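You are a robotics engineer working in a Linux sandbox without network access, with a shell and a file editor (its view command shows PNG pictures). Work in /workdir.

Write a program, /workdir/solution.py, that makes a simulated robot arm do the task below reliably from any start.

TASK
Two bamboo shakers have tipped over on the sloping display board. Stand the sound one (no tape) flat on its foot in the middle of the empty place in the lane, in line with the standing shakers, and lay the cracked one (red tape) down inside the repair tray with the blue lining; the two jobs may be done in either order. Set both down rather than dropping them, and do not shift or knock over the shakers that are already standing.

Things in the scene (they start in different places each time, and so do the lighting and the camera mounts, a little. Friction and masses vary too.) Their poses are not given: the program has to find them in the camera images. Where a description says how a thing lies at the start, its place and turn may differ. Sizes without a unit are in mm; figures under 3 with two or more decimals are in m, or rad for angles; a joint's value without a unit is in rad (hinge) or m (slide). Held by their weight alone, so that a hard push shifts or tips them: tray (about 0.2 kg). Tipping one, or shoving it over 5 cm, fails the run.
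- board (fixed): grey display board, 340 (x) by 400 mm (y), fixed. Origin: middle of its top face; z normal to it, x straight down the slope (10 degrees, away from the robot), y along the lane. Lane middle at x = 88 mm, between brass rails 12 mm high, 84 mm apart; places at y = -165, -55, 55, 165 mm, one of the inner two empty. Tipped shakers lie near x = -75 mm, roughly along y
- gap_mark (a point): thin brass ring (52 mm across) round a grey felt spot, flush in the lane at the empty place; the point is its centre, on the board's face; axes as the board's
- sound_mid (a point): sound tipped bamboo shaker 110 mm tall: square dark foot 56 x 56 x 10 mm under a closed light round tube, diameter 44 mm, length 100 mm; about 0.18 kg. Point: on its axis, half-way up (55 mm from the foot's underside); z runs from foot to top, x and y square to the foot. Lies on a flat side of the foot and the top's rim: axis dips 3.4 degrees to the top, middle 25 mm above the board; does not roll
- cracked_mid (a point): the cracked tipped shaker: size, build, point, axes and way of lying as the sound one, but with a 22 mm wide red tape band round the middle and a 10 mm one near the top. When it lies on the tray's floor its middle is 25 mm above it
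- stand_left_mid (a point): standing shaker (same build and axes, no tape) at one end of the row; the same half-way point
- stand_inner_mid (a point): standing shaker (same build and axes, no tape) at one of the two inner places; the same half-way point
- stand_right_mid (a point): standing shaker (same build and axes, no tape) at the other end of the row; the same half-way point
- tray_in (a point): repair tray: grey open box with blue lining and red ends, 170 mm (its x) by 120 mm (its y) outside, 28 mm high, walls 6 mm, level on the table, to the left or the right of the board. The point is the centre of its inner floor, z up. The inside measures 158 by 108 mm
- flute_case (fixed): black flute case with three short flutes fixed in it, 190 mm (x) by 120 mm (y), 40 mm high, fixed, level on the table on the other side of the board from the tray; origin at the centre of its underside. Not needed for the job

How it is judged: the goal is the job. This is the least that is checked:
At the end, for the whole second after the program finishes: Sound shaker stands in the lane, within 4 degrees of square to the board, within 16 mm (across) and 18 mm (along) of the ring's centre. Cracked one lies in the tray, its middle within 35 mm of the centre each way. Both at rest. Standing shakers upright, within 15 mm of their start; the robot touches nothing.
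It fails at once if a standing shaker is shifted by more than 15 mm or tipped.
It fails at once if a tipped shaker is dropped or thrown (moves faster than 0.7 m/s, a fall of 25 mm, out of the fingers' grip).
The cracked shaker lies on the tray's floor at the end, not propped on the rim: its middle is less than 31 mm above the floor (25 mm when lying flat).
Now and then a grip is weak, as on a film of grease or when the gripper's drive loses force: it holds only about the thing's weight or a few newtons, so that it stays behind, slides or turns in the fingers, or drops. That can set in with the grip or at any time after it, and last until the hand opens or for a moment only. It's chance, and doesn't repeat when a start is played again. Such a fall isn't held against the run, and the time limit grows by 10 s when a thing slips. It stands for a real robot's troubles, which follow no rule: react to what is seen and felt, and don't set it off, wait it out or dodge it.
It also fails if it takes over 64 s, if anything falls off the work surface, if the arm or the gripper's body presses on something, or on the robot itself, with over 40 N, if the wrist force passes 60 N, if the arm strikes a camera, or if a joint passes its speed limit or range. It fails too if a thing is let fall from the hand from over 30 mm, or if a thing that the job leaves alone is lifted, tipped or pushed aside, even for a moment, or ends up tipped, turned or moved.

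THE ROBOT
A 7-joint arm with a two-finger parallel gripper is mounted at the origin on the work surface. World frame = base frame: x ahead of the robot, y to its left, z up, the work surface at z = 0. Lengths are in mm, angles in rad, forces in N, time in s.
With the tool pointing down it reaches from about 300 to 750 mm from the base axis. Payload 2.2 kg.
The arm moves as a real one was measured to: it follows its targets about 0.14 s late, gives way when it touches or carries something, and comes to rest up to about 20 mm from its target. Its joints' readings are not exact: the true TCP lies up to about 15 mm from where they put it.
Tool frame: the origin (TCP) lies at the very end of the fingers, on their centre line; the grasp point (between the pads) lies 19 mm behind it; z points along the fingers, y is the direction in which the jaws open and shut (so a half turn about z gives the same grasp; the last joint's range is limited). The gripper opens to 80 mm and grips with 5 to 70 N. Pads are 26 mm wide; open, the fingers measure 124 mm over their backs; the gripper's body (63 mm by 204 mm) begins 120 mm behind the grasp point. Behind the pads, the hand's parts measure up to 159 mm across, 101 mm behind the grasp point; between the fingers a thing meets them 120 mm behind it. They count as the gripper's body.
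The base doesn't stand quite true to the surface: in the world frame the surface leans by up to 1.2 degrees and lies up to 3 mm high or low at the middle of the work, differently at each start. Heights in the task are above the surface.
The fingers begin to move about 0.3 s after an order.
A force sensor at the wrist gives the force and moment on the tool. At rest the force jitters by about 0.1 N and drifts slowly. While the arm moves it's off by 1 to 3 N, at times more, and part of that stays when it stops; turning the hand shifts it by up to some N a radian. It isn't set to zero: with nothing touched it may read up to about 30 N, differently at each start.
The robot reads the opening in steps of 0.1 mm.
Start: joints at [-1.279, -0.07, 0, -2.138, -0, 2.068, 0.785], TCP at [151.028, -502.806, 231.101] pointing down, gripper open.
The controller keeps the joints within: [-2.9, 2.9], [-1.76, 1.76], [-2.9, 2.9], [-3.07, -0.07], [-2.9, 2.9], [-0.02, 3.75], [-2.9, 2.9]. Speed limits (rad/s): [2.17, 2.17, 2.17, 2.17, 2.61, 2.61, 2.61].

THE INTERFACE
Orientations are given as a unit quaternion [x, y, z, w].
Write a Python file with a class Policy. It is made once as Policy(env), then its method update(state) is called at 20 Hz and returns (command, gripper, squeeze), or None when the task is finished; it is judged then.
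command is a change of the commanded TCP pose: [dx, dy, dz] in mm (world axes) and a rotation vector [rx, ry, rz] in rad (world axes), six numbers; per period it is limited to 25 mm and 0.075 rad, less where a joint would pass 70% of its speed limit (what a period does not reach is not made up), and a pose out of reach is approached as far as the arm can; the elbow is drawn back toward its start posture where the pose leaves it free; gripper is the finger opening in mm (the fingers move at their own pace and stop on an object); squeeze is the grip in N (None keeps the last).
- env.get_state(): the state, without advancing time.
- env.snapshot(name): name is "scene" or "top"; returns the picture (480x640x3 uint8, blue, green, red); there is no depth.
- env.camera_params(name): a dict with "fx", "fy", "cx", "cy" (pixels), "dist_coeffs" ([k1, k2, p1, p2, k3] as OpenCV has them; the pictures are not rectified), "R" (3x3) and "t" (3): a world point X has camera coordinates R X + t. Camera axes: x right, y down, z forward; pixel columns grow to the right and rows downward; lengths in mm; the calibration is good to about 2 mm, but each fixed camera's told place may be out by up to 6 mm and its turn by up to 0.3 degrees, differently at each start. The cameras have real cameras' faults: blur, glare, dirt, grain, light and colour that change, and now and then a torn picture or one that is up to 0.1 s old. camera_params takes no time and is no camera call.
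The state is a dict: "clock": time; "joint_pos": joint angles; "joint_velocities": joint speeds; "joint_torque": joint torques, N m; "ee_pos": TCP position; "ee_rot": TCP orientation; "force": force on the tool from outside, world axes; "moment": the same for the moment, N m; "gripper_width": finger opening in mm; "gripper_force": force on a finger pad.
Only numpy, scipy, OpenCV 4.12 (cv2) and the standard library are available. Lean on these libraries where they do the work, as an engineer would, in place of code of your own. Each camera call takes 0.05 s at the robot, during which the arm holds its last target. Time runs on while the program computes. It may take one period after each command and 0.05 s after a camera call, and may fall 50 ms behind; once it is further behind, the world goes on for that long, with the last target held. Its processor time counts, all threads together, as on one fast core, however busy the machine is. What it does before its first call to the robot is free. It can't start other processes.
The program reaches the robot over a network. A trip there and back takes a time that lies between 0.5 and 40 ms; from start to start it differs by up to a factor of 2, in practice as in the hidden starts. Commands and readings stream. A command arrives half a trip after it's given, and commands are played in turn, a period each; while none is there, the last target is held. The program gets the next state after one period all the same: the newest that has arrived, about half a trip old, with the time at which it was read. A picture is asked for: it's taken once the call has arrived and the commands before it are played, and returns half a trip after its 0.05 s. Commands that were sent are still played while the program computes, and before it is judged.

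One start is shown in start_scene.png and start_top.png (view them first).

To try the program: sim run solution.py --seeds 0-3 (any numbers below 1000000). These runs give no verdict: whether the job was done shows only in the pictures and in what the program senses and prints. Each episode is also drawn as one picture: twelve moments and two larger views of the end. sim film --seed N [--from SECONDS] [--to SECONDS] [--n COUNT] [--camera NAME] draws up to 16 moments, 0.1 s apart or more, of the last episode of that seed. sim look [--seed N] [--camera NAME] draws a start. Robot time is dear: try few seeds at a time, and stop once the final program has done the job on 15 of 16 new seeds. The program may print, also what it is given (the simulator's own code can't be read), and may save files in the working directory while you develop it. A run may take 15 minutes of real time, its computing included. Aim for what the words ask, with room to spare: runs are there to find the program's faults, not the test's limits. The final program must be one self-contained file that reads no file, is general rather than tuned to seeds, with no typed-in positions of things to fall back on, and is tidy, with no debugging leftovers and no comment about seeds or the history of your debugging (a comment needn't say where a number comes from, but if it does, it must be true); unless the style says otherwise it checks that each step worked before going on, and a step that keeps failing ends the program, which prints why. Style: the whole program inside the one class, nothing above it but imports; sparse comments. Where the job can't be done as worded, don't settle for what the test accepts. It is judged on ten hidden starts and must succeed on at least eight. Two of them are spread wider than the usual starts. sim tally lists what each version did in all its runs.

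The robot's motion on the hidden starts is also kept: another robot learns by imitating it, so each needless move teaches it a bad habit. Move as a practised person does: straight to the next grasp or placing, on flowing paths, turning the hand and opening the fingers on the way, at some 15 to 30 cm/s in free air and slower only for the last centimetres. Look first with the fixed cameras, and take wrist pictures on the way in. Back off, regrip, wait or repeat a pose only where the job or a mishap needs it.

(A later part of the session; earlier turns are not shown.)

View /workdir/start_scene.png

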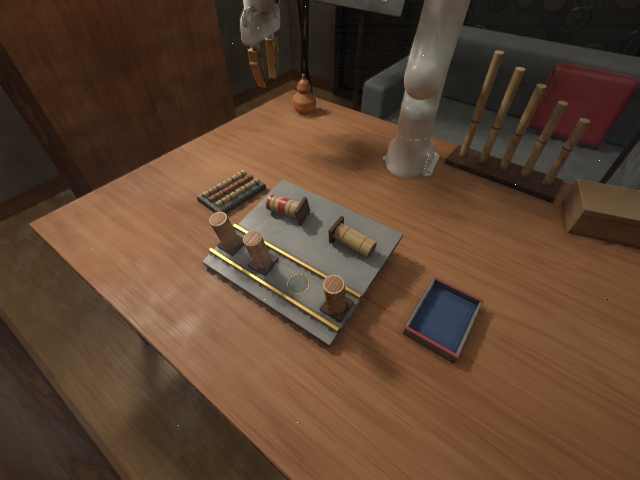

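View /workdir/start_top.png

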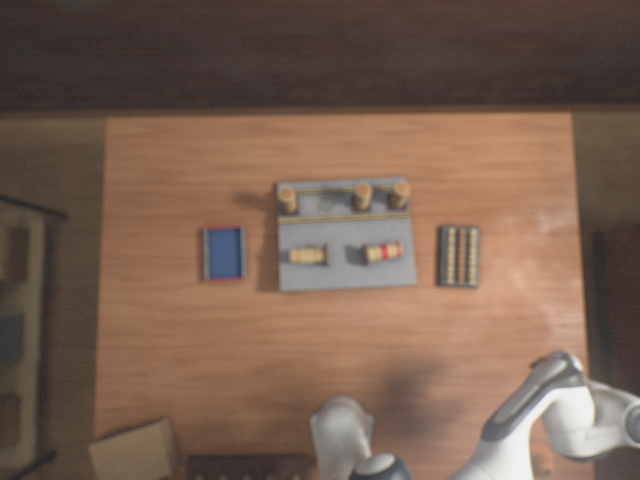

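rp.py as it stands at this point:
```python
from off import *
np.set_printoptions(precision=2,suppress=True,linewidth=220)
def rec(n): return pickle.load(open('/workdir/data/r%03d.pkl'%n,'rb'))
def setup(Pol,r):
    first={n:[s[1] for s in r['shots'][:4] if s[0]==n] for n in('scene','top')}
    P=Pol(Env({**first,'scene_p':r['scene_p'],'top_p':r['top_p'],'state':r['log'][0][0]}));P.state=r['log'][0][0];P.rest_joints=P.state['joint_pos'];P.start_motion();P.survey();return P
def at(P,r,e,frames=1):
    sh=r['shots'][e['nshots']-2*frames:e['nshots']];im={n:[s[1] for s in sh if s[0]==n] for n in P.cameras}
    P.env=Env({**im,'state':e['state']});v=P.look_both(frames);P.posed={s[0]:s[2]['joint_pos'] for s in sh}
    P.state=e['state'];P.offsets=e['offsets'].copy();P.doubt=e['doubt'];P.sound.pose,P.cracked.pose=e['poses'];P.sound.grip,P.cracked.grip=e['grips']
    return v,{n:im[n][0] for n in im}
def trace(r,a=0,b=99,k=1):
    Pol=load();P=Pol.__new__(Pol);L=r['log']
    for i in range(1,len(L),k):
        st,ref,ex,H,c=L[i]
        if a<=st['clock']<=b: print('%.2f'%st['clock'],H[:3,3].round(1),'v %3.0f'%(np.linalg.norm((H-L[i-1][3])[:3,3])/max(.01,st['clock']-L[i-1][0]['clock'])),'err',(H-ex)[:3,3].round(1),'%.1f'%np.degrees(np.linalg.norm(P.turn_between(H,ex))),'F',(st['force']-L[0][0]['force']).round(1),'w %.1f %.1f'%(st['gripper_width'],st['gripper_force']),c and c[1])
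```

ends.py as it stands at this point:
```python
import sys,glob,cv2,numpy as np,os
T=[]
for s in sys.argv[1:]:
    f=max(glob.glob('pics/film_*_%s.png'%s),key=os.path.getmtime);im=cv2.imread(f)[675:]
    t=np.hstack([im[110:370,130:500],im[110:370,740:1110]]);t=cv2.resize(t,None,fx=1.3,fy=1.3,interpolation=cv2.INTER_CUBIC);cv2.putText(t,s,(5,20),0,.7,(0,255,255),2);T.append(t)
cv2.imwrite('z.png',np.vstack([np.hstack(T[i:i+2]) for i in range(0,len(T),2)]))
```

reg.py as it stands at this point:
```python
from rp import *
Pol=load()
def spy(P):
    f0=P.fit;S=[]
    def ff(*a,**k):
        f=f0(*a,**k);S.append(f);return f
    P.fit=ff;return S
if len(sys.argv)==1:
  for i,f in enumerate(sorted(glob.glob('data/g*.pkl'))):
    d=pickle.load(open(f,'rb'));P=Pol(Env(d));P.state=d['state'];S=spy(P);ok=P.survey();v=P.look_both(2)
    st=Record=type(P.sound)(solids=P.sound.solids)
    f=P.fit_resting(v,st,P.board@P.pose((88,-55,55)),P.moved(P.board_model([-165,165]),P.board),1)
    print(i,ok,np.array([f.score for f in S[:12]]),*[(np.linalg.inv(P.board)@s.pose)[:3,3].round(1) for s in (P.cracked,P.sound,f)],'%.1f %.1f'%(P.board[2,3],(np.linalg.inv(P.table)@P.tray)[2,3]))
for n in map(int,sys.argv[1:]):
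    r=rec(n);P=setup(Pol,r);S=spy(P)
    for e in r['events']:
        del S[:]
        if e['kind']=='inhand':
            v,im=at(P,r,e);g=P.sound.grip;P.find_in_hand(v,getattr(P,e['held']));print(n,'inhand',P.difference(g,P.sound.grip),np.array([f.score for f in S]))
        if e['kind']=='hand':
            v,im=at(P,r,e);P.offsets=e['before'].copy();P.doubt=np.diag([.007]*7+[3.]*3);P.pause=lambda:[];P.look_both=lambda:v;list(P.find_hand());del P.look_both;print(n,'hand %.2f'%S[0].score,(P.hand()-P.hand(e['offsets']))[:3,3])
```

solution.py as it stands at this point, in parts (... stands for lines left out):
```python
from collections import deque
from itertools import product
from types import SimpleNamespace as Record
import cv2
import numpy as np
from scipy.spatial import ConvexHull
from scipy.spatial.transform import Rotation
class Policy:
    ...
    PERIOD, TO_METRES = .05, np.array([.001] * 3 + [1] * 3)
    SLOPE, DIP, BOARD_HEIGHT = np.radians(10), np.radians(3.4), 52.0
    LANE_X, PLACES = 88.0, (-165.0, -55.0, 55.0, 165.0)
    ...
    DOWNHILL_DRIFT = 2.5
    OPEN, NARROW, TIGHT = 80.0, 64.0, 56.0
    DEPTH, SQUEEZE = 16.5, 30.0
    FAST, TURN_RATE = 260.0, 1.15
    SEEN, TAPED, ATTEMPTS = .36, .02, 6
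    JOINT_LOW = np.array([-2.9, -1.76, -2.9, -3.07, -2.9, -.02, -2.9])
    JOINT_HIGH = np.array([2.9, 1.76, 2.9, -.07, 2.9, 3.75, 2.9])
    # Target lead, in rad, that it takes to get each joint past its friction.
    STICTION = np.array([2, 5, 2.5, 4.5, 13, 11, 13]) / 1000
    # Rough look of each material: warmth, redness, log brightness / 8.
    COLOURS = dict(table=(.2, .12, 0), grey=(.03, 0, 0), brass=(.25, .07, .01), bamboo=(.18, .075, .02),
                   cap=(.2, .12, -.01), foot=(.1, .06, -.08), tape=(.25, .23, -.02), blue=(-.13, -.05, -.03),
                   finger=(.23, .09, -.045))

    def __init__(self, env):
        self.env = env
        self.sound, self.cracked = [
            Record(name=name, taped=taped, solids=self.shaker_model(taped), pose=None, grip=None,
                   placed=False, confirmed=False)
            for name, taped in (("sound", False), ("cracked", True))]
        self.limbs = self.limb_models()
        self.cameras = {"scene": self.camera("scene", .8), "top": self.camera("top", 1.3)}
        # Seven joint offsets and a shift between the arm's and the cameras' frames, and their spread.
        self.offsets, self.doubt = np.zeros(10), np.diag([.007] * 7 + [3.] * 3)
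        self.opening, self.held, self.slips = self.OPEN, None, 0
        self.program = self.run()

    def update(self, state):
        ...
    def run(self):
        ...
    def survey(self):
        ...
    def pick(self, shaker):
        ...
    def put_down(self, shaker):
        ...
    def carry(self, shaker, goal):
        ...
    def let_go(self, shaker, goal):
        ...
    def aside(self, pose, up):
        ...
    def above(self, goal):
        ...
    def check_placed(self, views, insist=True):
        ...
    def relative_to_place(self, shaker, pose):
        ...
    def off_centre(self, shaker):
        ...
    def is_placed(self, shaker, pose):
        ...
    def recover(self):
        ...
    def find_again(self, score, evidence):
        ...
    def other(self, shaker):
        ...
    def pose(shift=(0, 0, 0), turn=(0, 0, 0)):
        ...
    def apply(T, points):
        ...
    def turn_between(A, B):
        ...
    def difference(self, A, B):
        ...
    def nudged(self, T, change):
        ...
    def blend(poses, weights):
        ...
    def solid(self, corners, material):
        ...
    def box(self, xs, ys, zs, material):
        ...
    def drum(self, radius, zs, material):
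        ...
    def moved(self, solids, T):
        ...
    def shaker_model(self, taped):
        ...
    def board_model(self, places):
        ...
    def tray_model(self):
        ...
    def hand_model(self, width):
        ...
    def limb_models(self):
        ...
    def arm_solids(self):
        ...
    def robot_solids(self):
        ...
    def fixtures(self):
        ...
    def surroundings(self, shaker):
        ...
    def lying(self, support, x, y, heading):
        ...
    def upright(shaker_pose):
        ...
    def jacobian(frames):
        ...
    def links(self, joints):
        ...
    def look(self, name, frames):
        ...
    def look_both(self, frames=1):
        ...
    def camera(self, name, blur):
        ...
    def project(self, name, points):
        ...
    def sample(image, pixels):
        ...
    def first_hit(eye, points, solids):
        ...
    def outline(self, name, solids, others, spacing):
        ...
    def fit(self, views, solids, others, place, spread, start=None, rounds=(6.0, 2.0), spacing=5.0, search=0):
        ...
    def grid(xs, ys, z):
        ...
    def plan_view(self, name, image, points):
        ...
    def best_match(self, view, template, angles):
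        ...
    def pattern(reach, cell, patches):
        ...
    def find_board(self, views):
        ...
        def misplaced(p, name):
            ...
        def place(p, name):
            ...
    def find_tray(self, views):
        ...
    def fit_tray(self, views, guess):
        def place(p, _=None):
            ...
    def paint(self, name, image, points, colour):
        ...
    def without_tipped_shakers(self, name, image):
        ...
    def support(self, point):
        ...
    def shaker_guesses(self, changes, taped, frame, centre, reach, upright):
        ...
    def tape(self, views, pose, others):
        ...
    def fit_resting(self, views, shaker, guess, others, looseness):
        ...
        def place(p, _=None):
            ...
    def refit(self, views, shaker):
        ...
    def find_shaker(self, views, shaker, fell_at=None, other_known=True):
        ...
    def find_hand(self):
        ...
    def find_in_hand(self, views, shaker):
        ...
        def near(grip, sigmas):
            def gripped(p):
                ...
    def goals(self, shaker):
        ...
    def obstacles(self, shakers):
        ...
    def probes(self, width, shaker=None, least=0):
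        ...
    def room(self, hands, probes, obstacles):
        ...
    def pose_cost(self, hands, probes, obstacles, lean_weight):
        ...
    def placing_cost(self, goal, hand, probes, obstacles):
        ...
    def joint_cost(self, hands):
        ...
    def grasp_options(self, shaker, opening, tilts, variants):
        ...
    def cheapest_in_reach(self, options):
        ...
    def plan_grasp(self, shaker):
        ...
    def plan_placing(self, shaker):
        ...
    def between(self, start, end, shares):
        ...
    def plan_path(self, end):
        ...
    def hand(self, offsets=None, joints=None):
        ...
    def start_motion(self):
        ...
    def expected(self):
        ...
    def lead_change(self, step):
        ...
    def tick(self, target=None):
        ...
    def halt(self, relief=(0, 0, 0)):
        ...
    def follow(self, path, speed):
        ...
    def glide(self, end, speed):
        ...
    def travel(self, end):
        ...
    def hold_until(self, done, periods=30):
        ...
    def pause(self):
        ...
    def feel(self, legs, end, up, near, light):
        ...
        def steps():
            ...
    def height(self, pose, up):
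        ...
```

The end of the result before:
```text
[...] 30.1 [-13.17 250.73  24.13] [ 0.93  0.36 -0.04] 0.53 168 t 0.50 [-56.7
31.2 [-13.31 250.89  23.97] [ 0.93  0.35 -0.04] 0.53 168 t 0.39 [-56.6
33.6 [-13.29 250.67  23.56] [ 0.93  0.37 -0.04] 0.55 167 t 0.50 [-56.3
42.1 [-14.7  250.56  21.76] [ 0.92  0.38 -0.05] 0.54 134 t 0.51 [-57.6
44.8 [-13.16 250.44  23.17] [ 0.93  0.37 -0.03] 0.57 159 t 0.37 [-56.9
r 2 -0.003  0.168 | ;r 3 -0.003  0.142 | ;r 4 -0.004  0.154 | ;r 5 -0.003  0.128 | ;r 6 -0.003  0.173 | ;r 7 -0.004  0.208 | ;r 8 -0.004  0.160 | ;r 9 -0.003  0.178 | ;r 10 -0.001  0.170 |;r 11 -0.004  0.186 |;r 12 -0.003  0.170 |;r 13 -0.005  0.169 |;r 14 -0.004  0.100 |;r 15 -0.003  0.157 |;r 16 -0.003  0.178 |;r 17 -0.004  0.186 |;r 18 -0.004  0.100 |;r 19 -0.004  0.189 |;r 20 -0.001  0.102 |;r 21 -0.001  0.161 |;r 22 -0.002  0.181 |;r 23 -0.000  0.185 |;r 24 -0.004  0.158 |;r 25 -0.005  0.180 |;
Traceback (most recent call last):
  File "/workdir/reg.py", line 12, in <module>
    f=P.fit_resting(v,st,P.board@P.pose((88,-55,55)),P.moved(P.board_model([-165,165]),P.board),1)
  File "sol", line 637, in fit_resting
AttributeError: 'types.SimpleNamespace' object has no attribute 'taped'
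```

```bash
cd /workdir && sed -i 's/(solids=P.sound.solids)/(solids=P.sound.solids,taped=False)/' reg.py; cat > h3.py <<'EOF'
from rp import *
Pol=load()
def go(tag,P):
    S=[];f0=P.fit_resting
    def ff(v,s,g,o,l):
        f=f0(v,s,g,o,l);S.append((s,f));return f
    P.fit_resting=ff;G=[];f1=P.fit
    def fg(*a,**k):
        f=f1(*a,**k);G.append(f.score);return f
    P.fit=fg;ok=P.survey();out=[]
    for s in (P.sound,P.cracked):
        a=max(f.score for t,f in S if t is s);b=max(f.score for t,f in S if t is s and f.pose[:3,2]@s.pose[:3,2]<0);out.append('%s %.2f flip %.2f d %.2f'%(s.name,a,b,a-b))
    print(tag,ok,*out,'gap',P.gap,'%.2f'%(G[2]-G[1]),'tray %.2f'%G[3])
for i,f in enumerate(sorted(glob.glob('data/g*.pkl'))):
    d=pickle.load(open(f,'rb'));P=Pol(Env(d));P.state=d['state'];go('g%d'%i,P)
for n in range(2,26):
    r=rec(n);P=setup(Pol,r);P=Pol(P.env);P.state=r['log'][0][0];go('r%d'%n,P)
EOF
OMP_NUM_THREADS=1 python3 h3.py
```

```text
g0 True sound 0.76 flip 0.58 d 0.18 cracked 0.76 flip 0.59 d 0.17 gap 55.0 0.06 tray 0.71
g1 True sound 0.72 flip 0.54 d 0.18 cracked 0.77 flip 0.54 d 0.23 gap 55.0 0.06 tray 0.71
g2 True sound 0.74 flip 0.58 d 0.16 cracked 0.74 flip 0.55 d 0.19 gap 55.0 0.07 tray 0.74
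g3 True sound 0.76 flip 0.60 d 0.16 cracked 0.76 flip 0.56 d 0.20 gap 55.0 0.06 tray 0.72
g4 True sound 0.77 flip 0.56 d 0.22 cracked 0.76 flip 0.52 d 0.24 gap 55.0 0.07 tray 0.68
g5 True sound 0.73 flip 0.57 d 0.16 cracked 0.75 flip 0.59 d 0.17 gap 55.0 0.05 tray 0.76
g6 True sound 0.72 flip 0.56 d 0.15 cracked 0.74 flip 0.55 d 0.20 gap 55.0 0.06 tray 0.72
g7 True sound 0.75 flip 0.60 d 0.15 cracked 0.71 flip 0.55 d 0.16 gap 55.0 0.06 tray 0.73
g8 True sound 0.79 flip 0.58 d 0.21 cracked 0.77 flip 0.57 d 0.20 gap 55.0 0.05 tray 0.76
g9 True sound 0.68 flip 0.50 d 0.18 cracked 0.75 flip 0.63 d 0.12 gap 55.0 0.06 tray 0.70
g10 True sound 0.79 flip 0.59 d 0.20 cracked 0.76 flip 0.53 d 0.23 gap 55.0 0.06 tray 0.73
g11 True sound 0.78 flip 0.60 d 0.17 cracked 0.77 flip 0.52 d 0.25 gap 55.0 0.05 tray 0.74
g12 True sound 0.73 flip 0.54 d 0.19 cracked 0.75 flip 0.53 d 0.22 gap 55.0 0.07 tray 0.66
g13 True sound 0.76 flip 0.58 d 0.17 cracked 0.78 flip 0.60 d 0.18 gap 55.0 0.06 tray 0.74
g14 True sound 0.50 flip 0.39 d 0.11 cracked 0.65 flip 0.47 d 0.18 gap 55.0 0.04 tray 0.75
g15 True sound 0.74 flip 0.56 d 0.17 cracked 0.76 flip 0.54 d 0.22 gap 55.0 0.06 tray 0.67
g16 True sound 0.64 flip 0.52 d 0.12 cracked 0.69 flip 0.54 d 0.15 gap 55.0 0.06 tray 0.70
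g17 True sound 0.74 flip 0.56 d 0.17 cracked 0.78 flip 0.57 d 0.21 gap 55.0 0.06 tray 0.74
g18 True sound 0.73 flip 0.51 d 0.22 cracked 0.75 flip 0.57 d 0.18 gap 55.0 0.05 tray 0.77
g19 True sound 0.70 flip 0.61 d 0.09 cracked 0.50 flip 0.38 d 0.12 gap 55.0 0.06 tray 0.70
r2 True sound 0.50 flip 0.39 d 0.11 cracked 0.65 flip 0.47 d 0.18 gap 55.0 0.04 tray 0.75
r3 True sound 0.74 flip 0.56 d 0.17 cracked 0.76 flip 0.54 d 0.22 gap 55.0 0.06 tray 0.67
r4 True sound 0.76 flip 0.60 d 0.16 cracked 0.75 flip 0.53 d 0.23 gap 55.0 0.06 tray 0.74
r5 True sound 0.71 flip 0.55 d 0.16 cracked 0.70 flip 0.49 d 0.22 gap 55.0 0.06 tray 0.72
r6 True sound 0.73 flip 0.56 d 0.17 cracked 0.76 flip 0.59 d 0.18 gap 55.0 0.06 tray 0.73
r7 True sound 0.77 flip 0.59 d 0.17 cracked 0.78 flip 0.60 d 0.17 gap 55.0 0.06 tray 0.77
r8 True sound 0.72 flip 0.56 d 0.17 cracked 0.76 flip 0.54 d 0.22 gap 55.0 0.06 tray 0.74
r9 True sound 0.75 flip 0.57 d 0.19 cracked 0.75 flip 0.57 d 0.18 gap 55.0 0.06 tray 0.73
r10 True sound 0.76 flip 0.56 d 0.20 cracked 0.77 flip 0.56 d 0.21 gap 55.0 0.05 tray 0.71
r11 True sound 0.75 flip 0.58 d 0.17 cracked 0.76 flip 0.56 d 0.20 gap 55.0 0.05 tray 0.76
r12 True sound 0.74 flip 0.55 d 0.19 cracked 0.76 flip 0.56 d 0.20 gap 55.0 0.06 tray 0.71
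r13 True sound 0.73 flip 0.59 d 0.14 cracked 0.76 flip 0.53 d 0.23 gap 55.0 0.06 tray 0.69
r14 True sound 0.59 flip 0.48 d 0.10 cracked 0.57 flip 0.40 d 0.17 gap 55.0 0.06 tray 0.70
r15 True sound 0.75 flip 0.58 d 0.17 cracked 0.76 flip 0.55 d 0.21 gap 55.0 0.05 tray 0.71
r16 True sound 0.75 flip 0.57 d 0.19 cracked 0.75 flip 0.57 d 0.18 gap 55.0 0.06 tray 0.73
r17 True sound 0.75 flip 0.58 d 0.17 cracked 0.76 flip 0.56 d 0.20 gap 55.0 0.05 tray 0.76
r18 True sound 0.59 flip 0.48 d 0.10 cracked 0.57 flip 0.40 d 0.17 gap 55.0 0.06 tray 0.70
r19 True sound 0.75 flip 0.57 d 0.18 cracked 0.77 flip 0.59 d 0.18 gap 55.0 0.06 tray 0.70
r20 True sound 0.74 flip 0.60 d 0.14 cracked 0.74 flip 0.53 d 0.21 gap 55.0 0.05 tray 0.76
r21 True sound 0.73 flip 0.58 d 0.15 cracked 0.72 flip 0.49 d 0.23 gap 55.0 0.06 tray 0.72
r22 True sound 0.75 flip 0.58 d 0.17 cracked 0.73 flip 0.58 d 0.15 gap 55.0 0.06 tray 0.74
r23 True sound 0.76 flip 0.61 d 0.15 cracked 0.76 flip 0.56 d 0.20 gap 55.0 0.07 tray 0.75
r24 True sound 0.73 flip 0.56 d 0.18 cracked 0.69 flip 0.47 d 0.22 gap 55.0 0.05 tray 0.64
r25 True sound 0.74 flip 0.53 d 0.20 cracked 0.77 flip 0.59 d 0.18 gap 55.0 0.06 tray 0.72
```

```bash
cd /workdir && md5sum solution.py; for s in 411 500-502 503-506; do sim run solution.py --seeds $s | grep -v -e drawn -e printed; done; python3 ends.py 411 500 501 502 503 504 505 506
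```

View /workdir/z.png

```text
7a50ae7576dab2362fcd45e4106225a3  solution.py
seed 411: ran (21.59 s, 0.45 s of it while the program computed)
  peaks (forces smoothed over 0.04 s; joint_speed as a share of its limit): {'wrist_N': 3.39, 'joint_speed': 0.63}
    Done: the sound shaker stands 6 mm from the ring's centre, the cracked one lies 10 mm from the tray's.
1 run
seed 500: ran (22.02 s, 0.82 s of it while the program computed)
  peaks (forces smoothed over 0.04 s; joint_speed as a share of its limit): {'wrist_N': 3.17, 'joint_speed': 0.54}
    Done: the sound shaker stands 4 mm from the ring's centre, the cracked one lies 2 mm from the tray's.
seed 501: ran (22.33 s, 0.47 s of it while the program computed)
  peaks (forces smoothed over 0.04 s; joint_speed as a share of its limit): {'wrist_N': 3.11, 'joint_speed': 0.5}
    Done: the sound shaker stands 2 mm from the ring's centre, the cracked one lies 3 mm from the tray's.
seed 502: ran (28.38 s, 0.86 s of it while the program computed)
  peaks (forces smoothed over 0.04 s; joint_speed as a share of its limit): {'wrist_N': 7.6, 'joint_speed': 0.39}
    Mishap at 7.1 s: the sound shaker slipped out of the fingers.
    Done: the sound shaker stands 3 mm from the ring's centre, the cracked one lies 8 mm from the tray's.
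3 run
seed 503: ran (21.67 s, 0.47 s of it while the program computed)
  peaks (forces smoothed over 0.04 s; joint_speed as a share of its limit): {'wrist_N': 3.33, 'joint_speed': 0.53}
    Done: the sound shaker stands 7 mm from the ring's centre, the cracked one lies 3 mm from the tray's.
seed 504: ran (21.66 s, 0.42 s of it while the program computed)
  peaks (forces smoothed over 0.04 s; joint_speed as a share of its limit): {'wrist_N': 2.79, 'joint_speed': 0.53}
    Done: the sound shaker stands 1 mm from the ring's centre, the cracked one lies 5 mm from the tray's.
seed 505: ran (20.92 s, 0.42 s of it while the program computed)
  peaks (forces smoothed over 0.04 s; joint_speed as a share of its limit): {'wrist_N': 3.81, 'joint_speed': 0.6}
    Done: the sound shaker stands 2 mm from the ring's centre, the cracked one lies 2 mm from the tray's.
seed 506: ran (21.79 s, 0.84 s of it while the program computed)
  peaks (forces smoothed over 0.04 s; joint_speed as a share of its limit): {'wrist_N': 3.16, 'joint_speed': 0.5}
    Done: the sound shaker stands 1 mm from the ring's centre, the cracked one lies 1 mm from the tray's.
4 run
```

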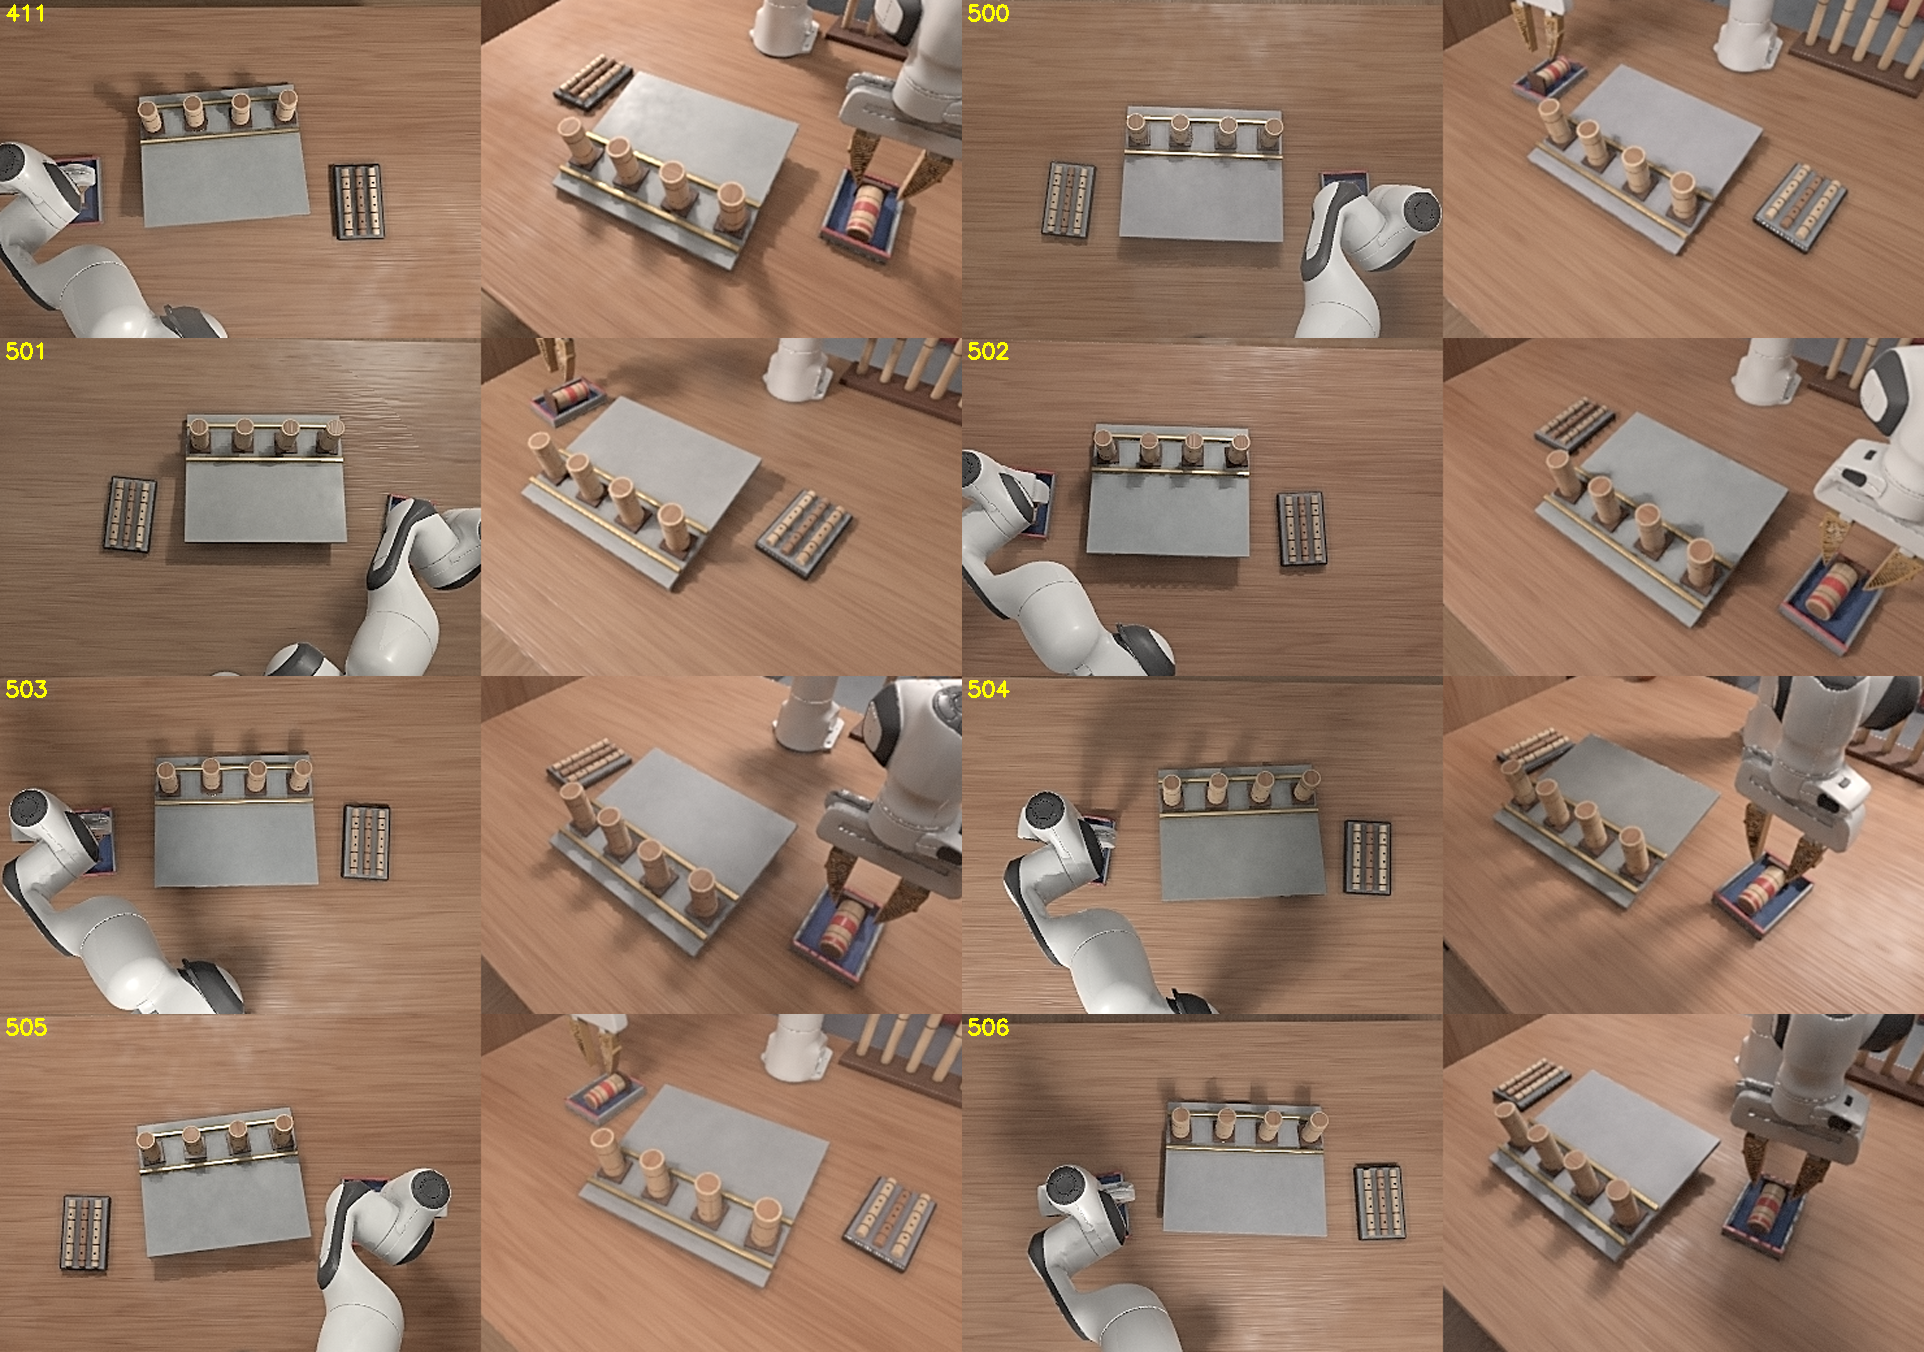

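```bash
cd /workdir && sim film --seed 502 --from 5.6 --to 14.6 --n 16 --camera scene; for s in 507-510 511-515; do sim run solution.py --seeds $s | grep -v -e drawn -e printed; done; python3 ends.py 507 508 509 510 511 512 513 514 515 502; cp $(ls -t pics/part_*_502.png | head -1) z2.png
```

View /workdir/z.png

View /workdir/z2.png

```text
picture: /workdir/pics/part_2_502.png
seed 507: ran (20.54 s, 0.44 s of it while the program computed)
  peaks (forces smoothed over 0.04 s; joint_speed as a share of its limit): {'wrist_N': 3.26, 'joint_speed': 0.58}
    Done: the sound shaker stands 4 mm from the ring's centre, the cracked one lies 2 mm from the tray's.
seed 508: ran (23.54 s, 0.88 s of it while the program computed)
  peaks (forces smoothed over 0.04 s; joint_speed as a share of its limit): {'wrist_N': 2.87, 'joint_speed': 0.58}
    Done: the sound shaker stands 2 mm from the ring's centre, the cracked one lies 1 mm from the tray's.
seed 509: ran (22.06 s, 0.83 s of it while the program computed)
  peaks (forces smoothed over 0.04 s; joint_speed as a share of its limit): {'wrist_N': 3.01, 'joint_speed': 0.41}
    Done: the sound shaker stands 1 mm from the ring's centre, the cracked one lies 4 mm from the tray's.
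seed 510: ran (21.87 s, 0.47 s of it while the program computed)
  peaks (forces smoothed over 0.04 s; joint_speed as a share of its limit): {'wrist_N': 3.76, 'joint_speed': 0.55}
    Done: the sound shaker stands 3 mm from the ring's centre, the cracked one lies 3 mm from the tray's.
4 run
seed 511: ran (20.82 s, 0.85 s of it while the program computed)
  peaks (forces smoothed over 0.04 s; joint_speed as a share of its limit): {'wrist_N': 3.67, 'joint_speed': 0.58}
    Done: the sound shaker stands 3 mm from the ring's centre, the cracked one lies 10 mm from the tray's.
seed 512: ran (28.83 s, 0.85 s of it while the program computed)
  peaks (forces smoothed over 0.04 s; joint_speed as a share of its limit): {'wrist_N': 6.73, 'joint_speed': 0.61}
    Mishap at 16.3 s: the cracked shaker slipped out of the fingers.
    Done: the sound shaker stands 3 mm from the ring's centre, the cracked one lies 3 mm from the tray's.
seed 513: ran (21.93 s, 0.48 s of it while the program computed)
  peaks (forces smoothed over 0.04 s; joint_speed as a share of its limit): {'wrist_N': 3.13, 'joint_speed': 0.44}
    Done: the sound shaker stands 1 mm from the ring's centre, the cracked one lies 4 mm from the tray's.
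seed 514: ran (22.76 s, 0.47 s of it while the program computed)
  peaks (forces smoothed over 0.04 s; joint_speed as a share of its limit): {'wrist_N': 4.44, 'joint_speed': 0.52}
    Done: the sound shaker stands 4 mm from the ring's centre, the cracked one lies 4 mm from the tray's.
seed 515: ran (27.83 s, 0.88 s of it while the program computed)
  peaks (forces smoothed over 0.04 s; joint_speed as a share of its limit): {'wrist_N': 10.26, 'joint_speed': 0.43}
    Mishap at 6.8 s: the sound shaker slipped out of the fingers.
    Done: the sound shaker stands 2 mm from the ring's centre, the cracked one lies 5 mm from the tray's.
5 run
```

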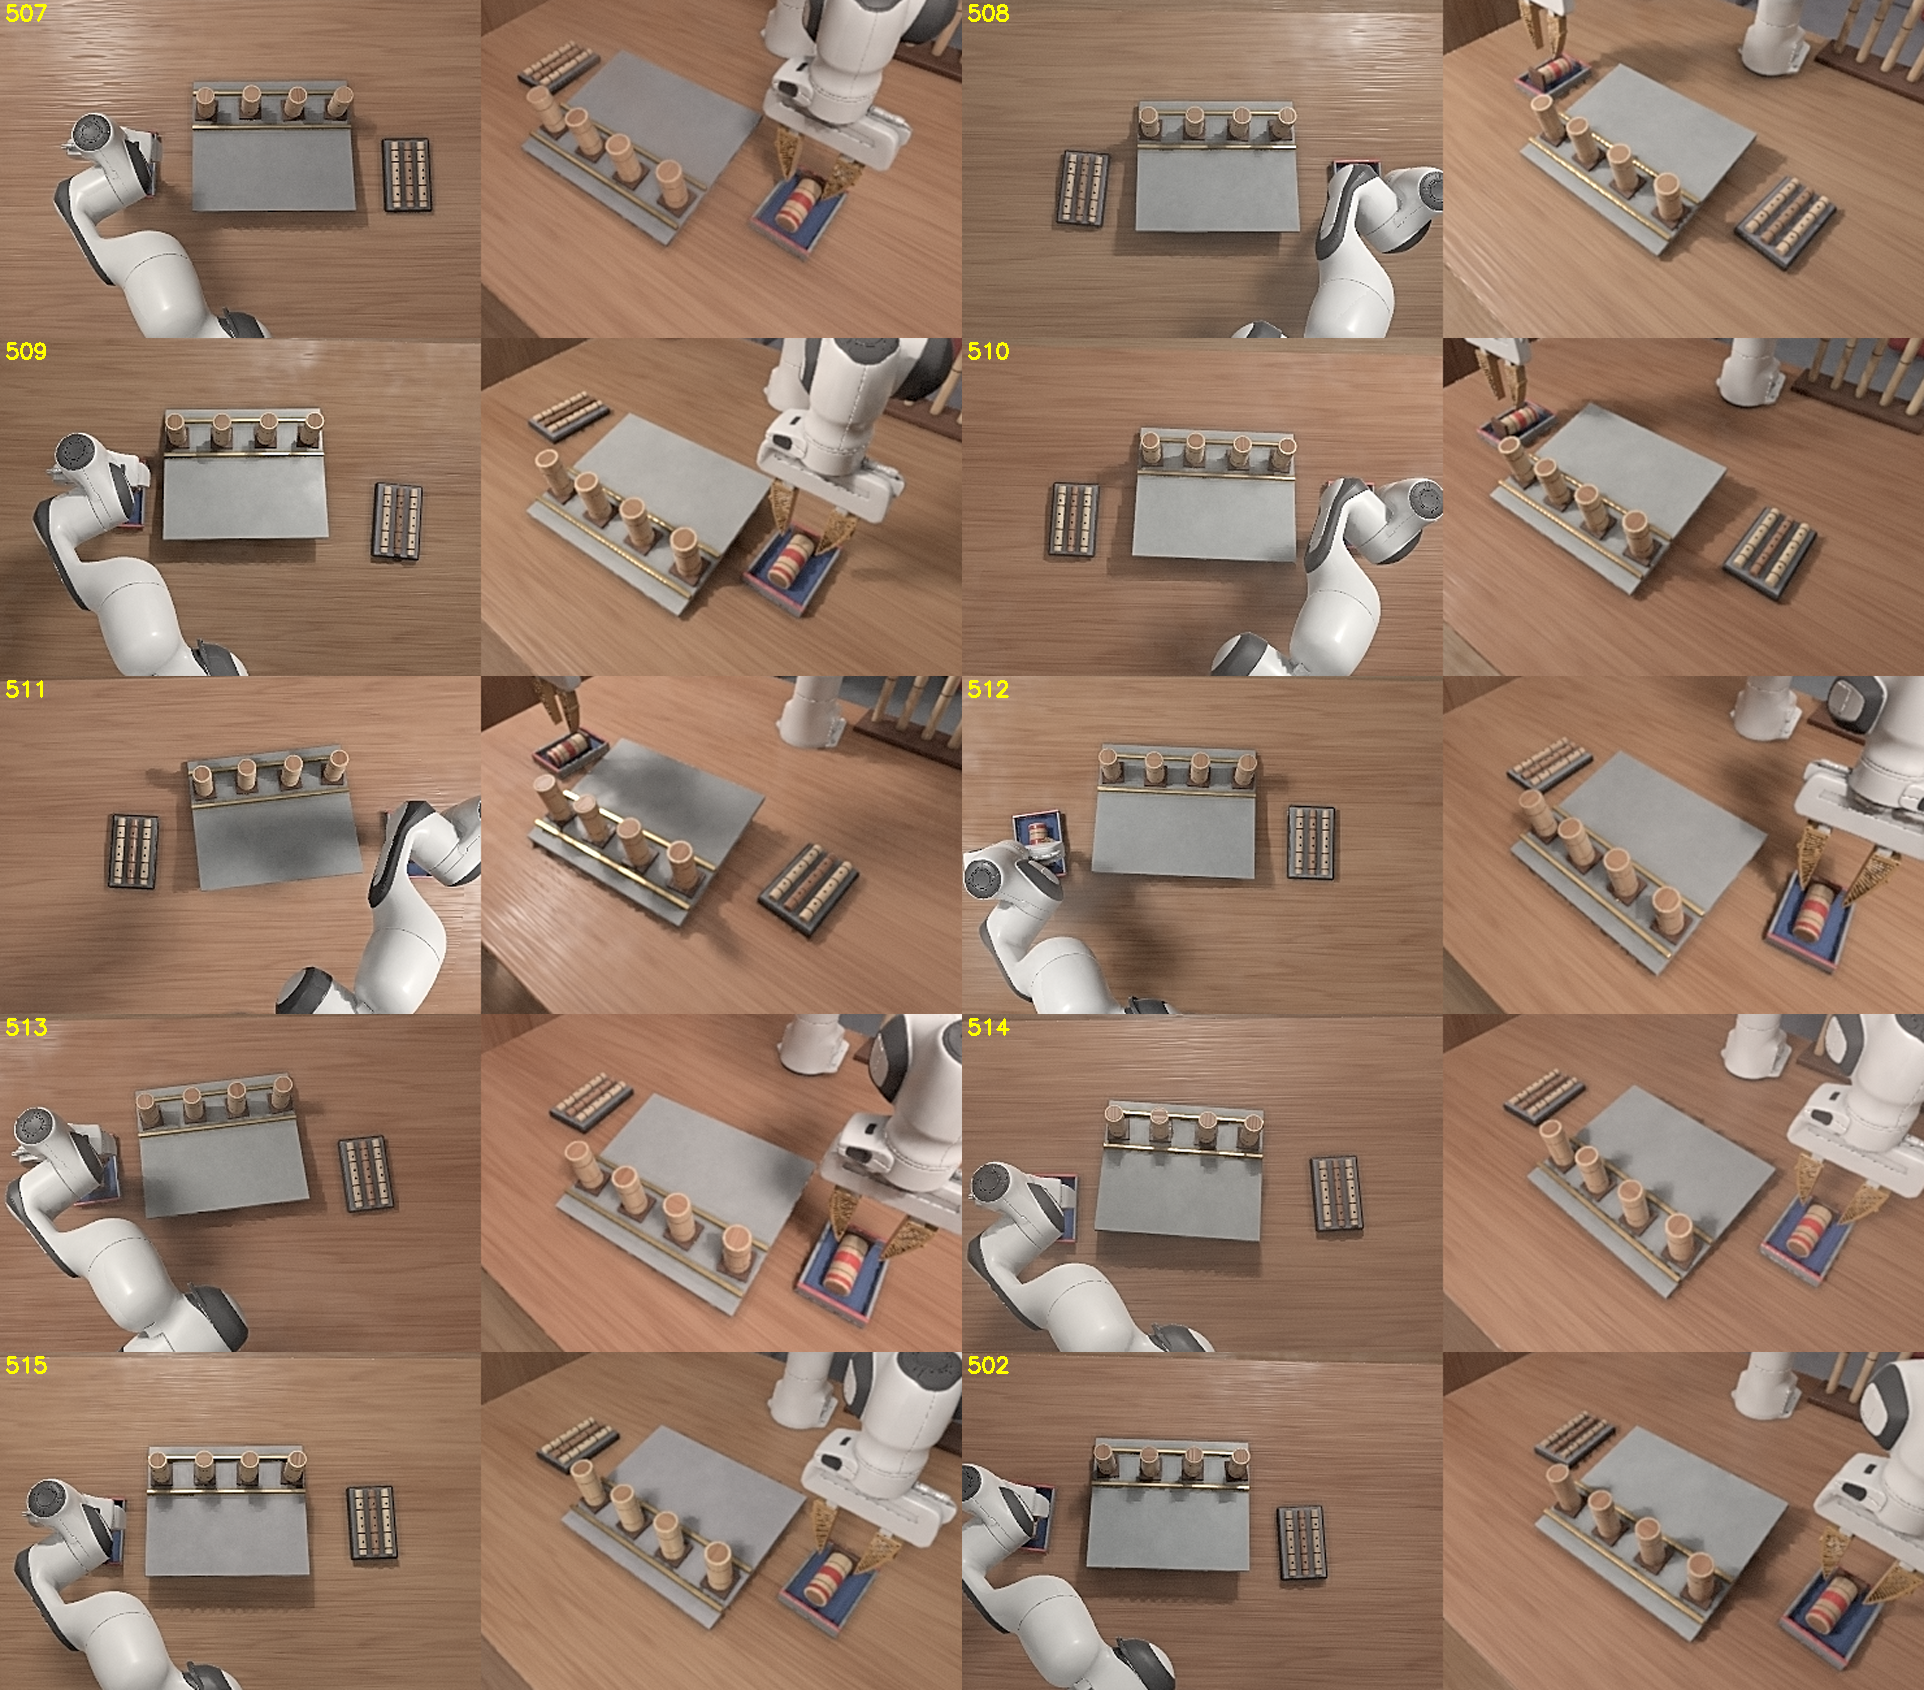

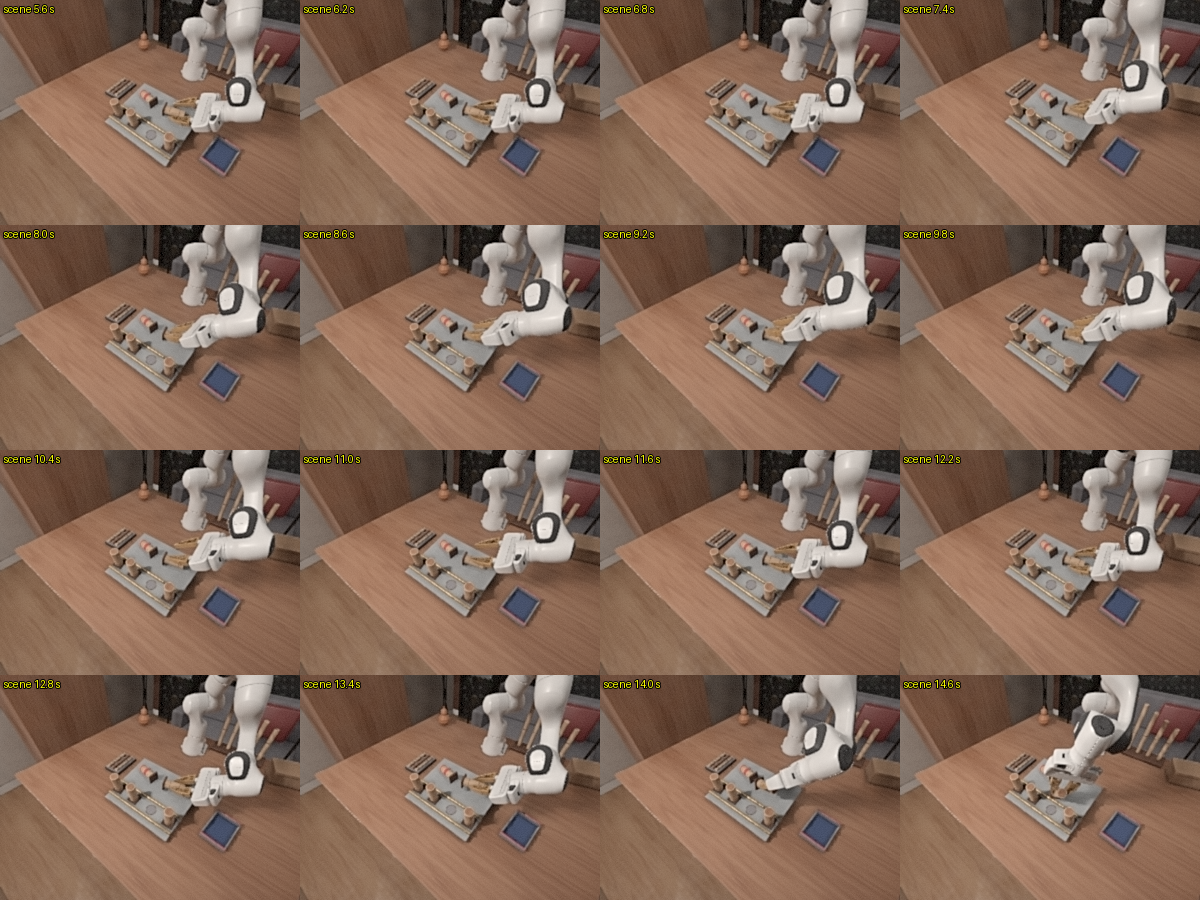

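```bash
cd /workdir && sim film --seed 512 --from 14.6 --to 23.6 --n 12 --camera scene; sim film --seed 515 --from 5.6 --to 13.4 --n 8 --camera scene; python3 -c "
import cv2,glob,numpy as np
cv2.imwrite('z.png',np.vstack([cv2.imread(sorted(glob.glob('pics/part_*_%d.png'%s))[-1]) for s in (512,515)]))"; sim tally | tail -40; md5sum solution.py; sed -n 1,52p solution.py; grep -n '#' solution.py; grep -n -i -e seed -e debug -e 'open(' solution.py; python3 - <<'EOF'
import ast,re
s=open('/workdir/solution.py').read();t=ast.parse(s);print([type(n).__name__ for n in t.body])
print([f.name for f in t.body[-1].body if isinstance(f,ast.FunctionDef) and not re.search(r'self\.'+f.name+r'\b',s)])
print([c for c in set(re.findall(r'\b[A-Z][A-Z_]{2,}\b',s.split('def __init__')[0])) if 'self.'+c not in s])
EOF
```

View /workdir/z.png

```text
picture: /workdir/pics/part_3_512.png
picture: /workdir/pics/part_4_515.png
versions 1-3: 25 runs
version 4, dev.py: 6 runs, on seeds 101-106; peak wrist force 10 N, highest fall 1 mm, largest shift of a thing to be left alone 0 mm
version 5, dev.py: 8 runs, on seeds 200-207; peak wrist force 5 N, highest fall 0 mm, largest shift of a thing to be left alone 0 mm
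version 6, dev.py: 3 runs, on seeds 202-204; peak wrist force 4 N, highest fall 0 mm, largest shift of a thing to be left alone 0 mm
version 7, inj_sound_0.05.py: 1 runs, on seeds 300; peak wrist force 5 N, highest fall 1 mm, largest shift of a thing to be left alone 0 mm
version 8, inj_sound_1.3.py: 1 runs, on seeds 301; peak wrist force 8 N, highest fall 18 mm, largest shift of a thing to be left alone 14 mm
version 9, inj_cracked_1.0.py: 1 runs, on seeds 302; peak wrist force 17 N, highest fall 20 mm, largest shift of a thing to be left alone 15 mm
version 10, inj_cracked_0.3.py: 1 runs, on seeds 303; peak wrist force 3 N, highest fall 14 mm, largest shift of a thing to be left alone 0 mm
version 11, inj_cracked_1.5.py: 1 runs, on seeds 304; peak wrist force 7 N, highest fall 45 mm, largest shift of a thing to be left alone 0 mm
version 12, inj_sound_0.5.py: 1 runs, on seeds 305; peak wrist force 4 N, highest fall 57 mm, largest shift of a thing to be left alone 0 mm
version 13, inj_repick.py: 1 runs, on seeds 306; peak wrist force 4 N, highest fall 0 mm, largest shift of a thing to be left alone 0 mm
version 14, solution.py: 16 runs, on seeds 400-415; peak wrist force 5 N, highest fall 0 mm, largest shift of a thing to be left alone 0 mm
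version 15, solution.py as it stands: 17 runs, on seeds 411,500-515; peak wrist force 10 N, highest fall 0 mm, largest shift of a thing to be left alone 0 mm
7a50ae7576dab2362fcd45e4106225a3  solution.py
from collections import deque
from itertools import product
from types import SimpleNamespace as Record

import cv2
import numpy as np
from scipy.spatial import ConvexHull
from scipy.spatial.transform import Rotation


class Policy:
    """Stands the sound shaker in the lane and lays the cracked one in the tray.

    Poses are 4x4 matrices in mm. Things are found by fitting solid models to the edges in both cameras;
    the hand is found the same way, which corrects the joint readings. Steps are generators that yield one
    command per period and raise RuntimeError on a mishap.
    """

    PERIOD, TO_METRES = .05, np.array([.001] * 3 + [1] * 3)
    SLOPE, DIP, BOARD_HEIGHT = np.radians(10), np.radians(3.4), 52.0
    LANE_X, PLACES = 88.0, (-165.0, -55.0, 55.0, 165.0)
    # A shaker ends up a little downhill of where it is aimed.
    DOWNHILL_DRIFT = 2.5
    OPEN, NARROW, TIGHT = 80.0, 64.0, 56.0
    DEPTH, SQUEEZE = 16.5, 30.0
    FAST, TURN_RATE = 260.0, 1.15
    SEEN, TAPED, ATTEMPTS = .36, .02, 6
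    JOINT_LOW = np.array([-2.9, -1.76, -2.9, -3.07, -2.9, -.02, -2.9])
    JOINT_HIGH = np.array([2.9, 1.76, 2.9, -.07, 2.9, 3.75, 2.9])
    # Target lead, in rad, that it takes to get each joint past its friction.
    STICTION = np.array([2, 5, 2.5, 4.5, 13, 11, 13]) / 1000
    # Rough look of each material: warmth, redness, log brightness / 8.
    COLOURS = dict(table=(.2, .12, 0), grey=(.03, 0, 0), brass=(.25, .07, .01), bamboo=(.18, .075, .02),
                   cap=(.2, .12, -.01), foot=(.1, .06, -.08), tape=(.25, .23, -.02), blue=(-.13, -.05, -.03),
                   finger=(.23, .09, -.045))

    def __init__(self, env):
        self.env = env
        self.sound, self.cracked = [
            Record(name=name, taped=taped, solids=self.shaker_model(taped), pose=None, grip=None,
                   placed=False, confirmed=False)
            for name, taped in (("sound", False), ("cracked", True))]
        self.limbs = self.limb_models()
        self.cameras = {"scene": self.camera("scene", .8), "top": self.camera("top", 1.3)}
        # Seven joint offsets and a shift between the arm's and the cameras' frames, and their spread.
        self.offsets, self.doubt = np.zeros(10), np.diag([.007] * 7 + [3.] * 3)
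        self.opening, self.held, self.slips = self.OPEN, None, 0
        self.program = self.run()

    def update(self, state):
        self.state = state
        return next(self.program, None)
22:    # A shaker ends up a little downhill of where it is aimed.
30:    # Target lead, in rad, that it takes to get each joint past its friction.
32:    # Rough look of each material: warmth, redness, log brightness / 8.
45:        # Seven joint offsets and a shift between the arm's and the cameras' frames, and their spread.
54:    # ---- the job ----
127:                    # A slipping foot could catch on the rail: see where it is before going on.
139:            # A touch higher up than this is on a rail or on the tray's rim.
237:    # ---- geometry and models ----
362:    # ---- vision ----
368:        # Glare lifts even the darkest colour nearby; take that veil off.
649:        # The tray may have been pushed, which shows as a change along its walls.
713:    # ---- planning ----
869:    # ---- motion ----
['ImportFrom', 'ImportFrom', 'ImportFrom', 'Import', 'Import', 'ImportFrom', 'ImportFrom', 'ClassDef']
['__init__', 'update']
[]
```

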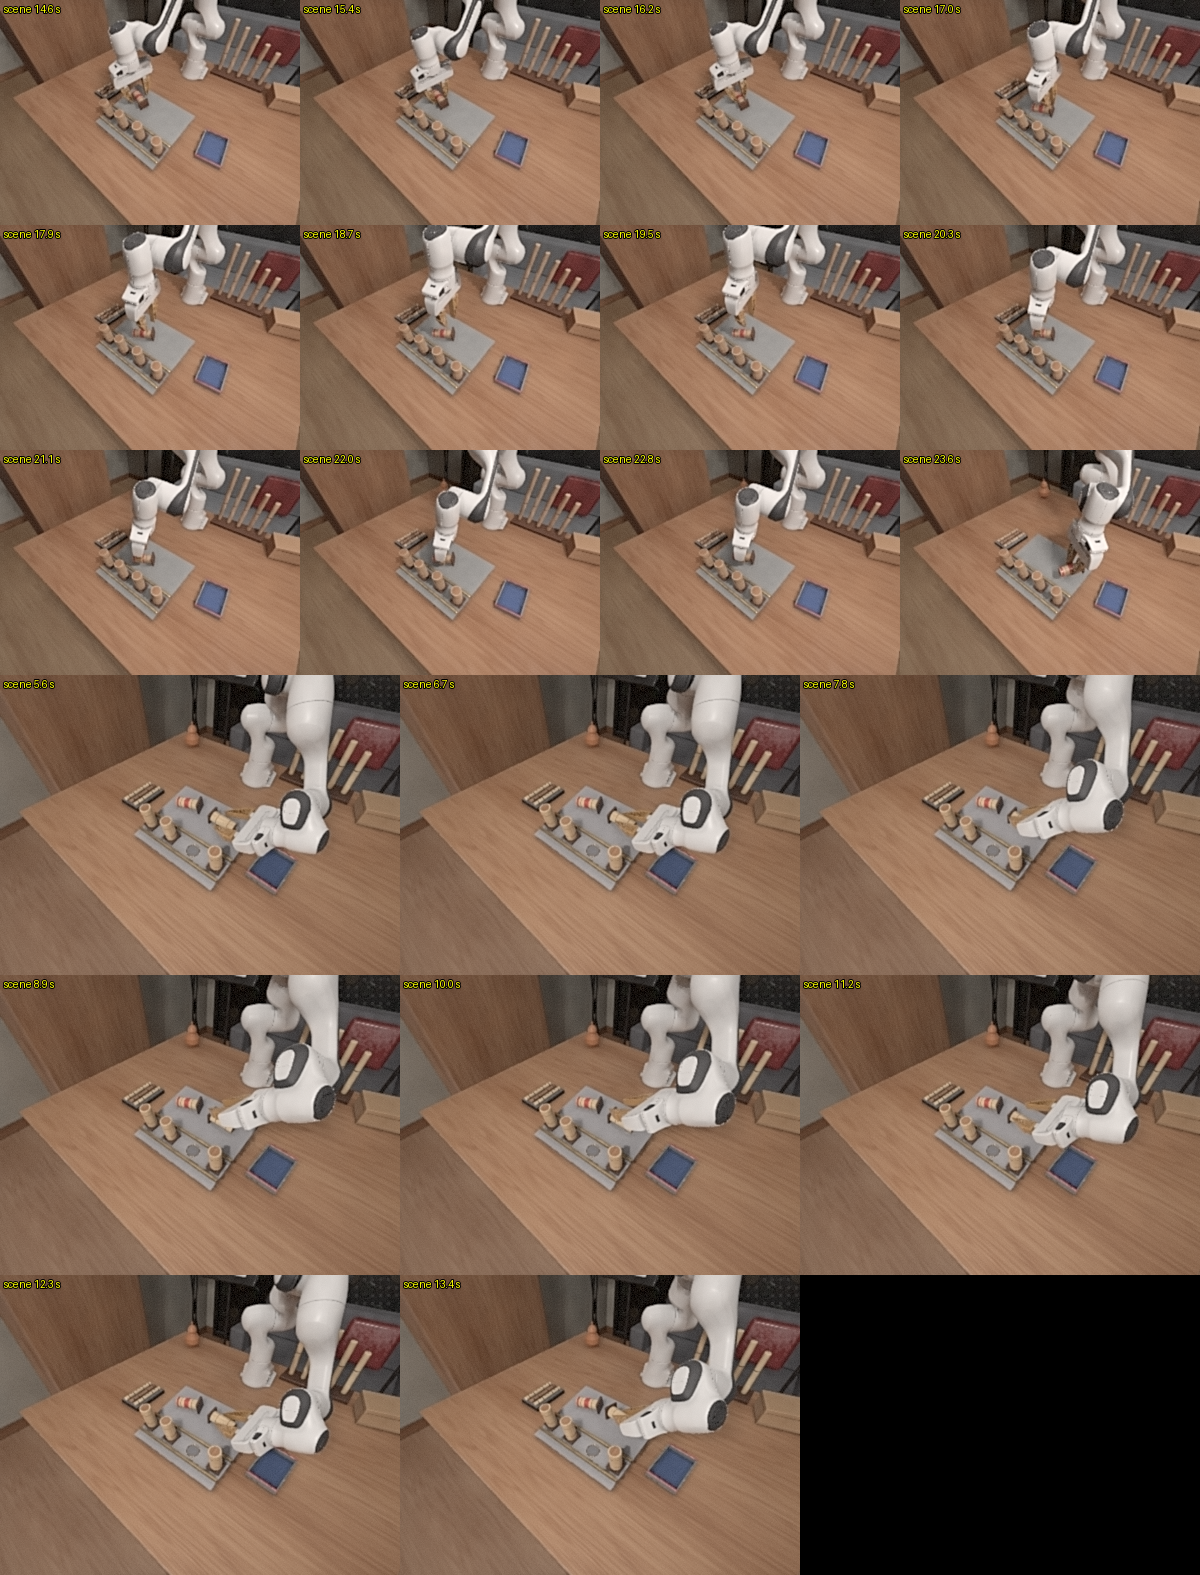

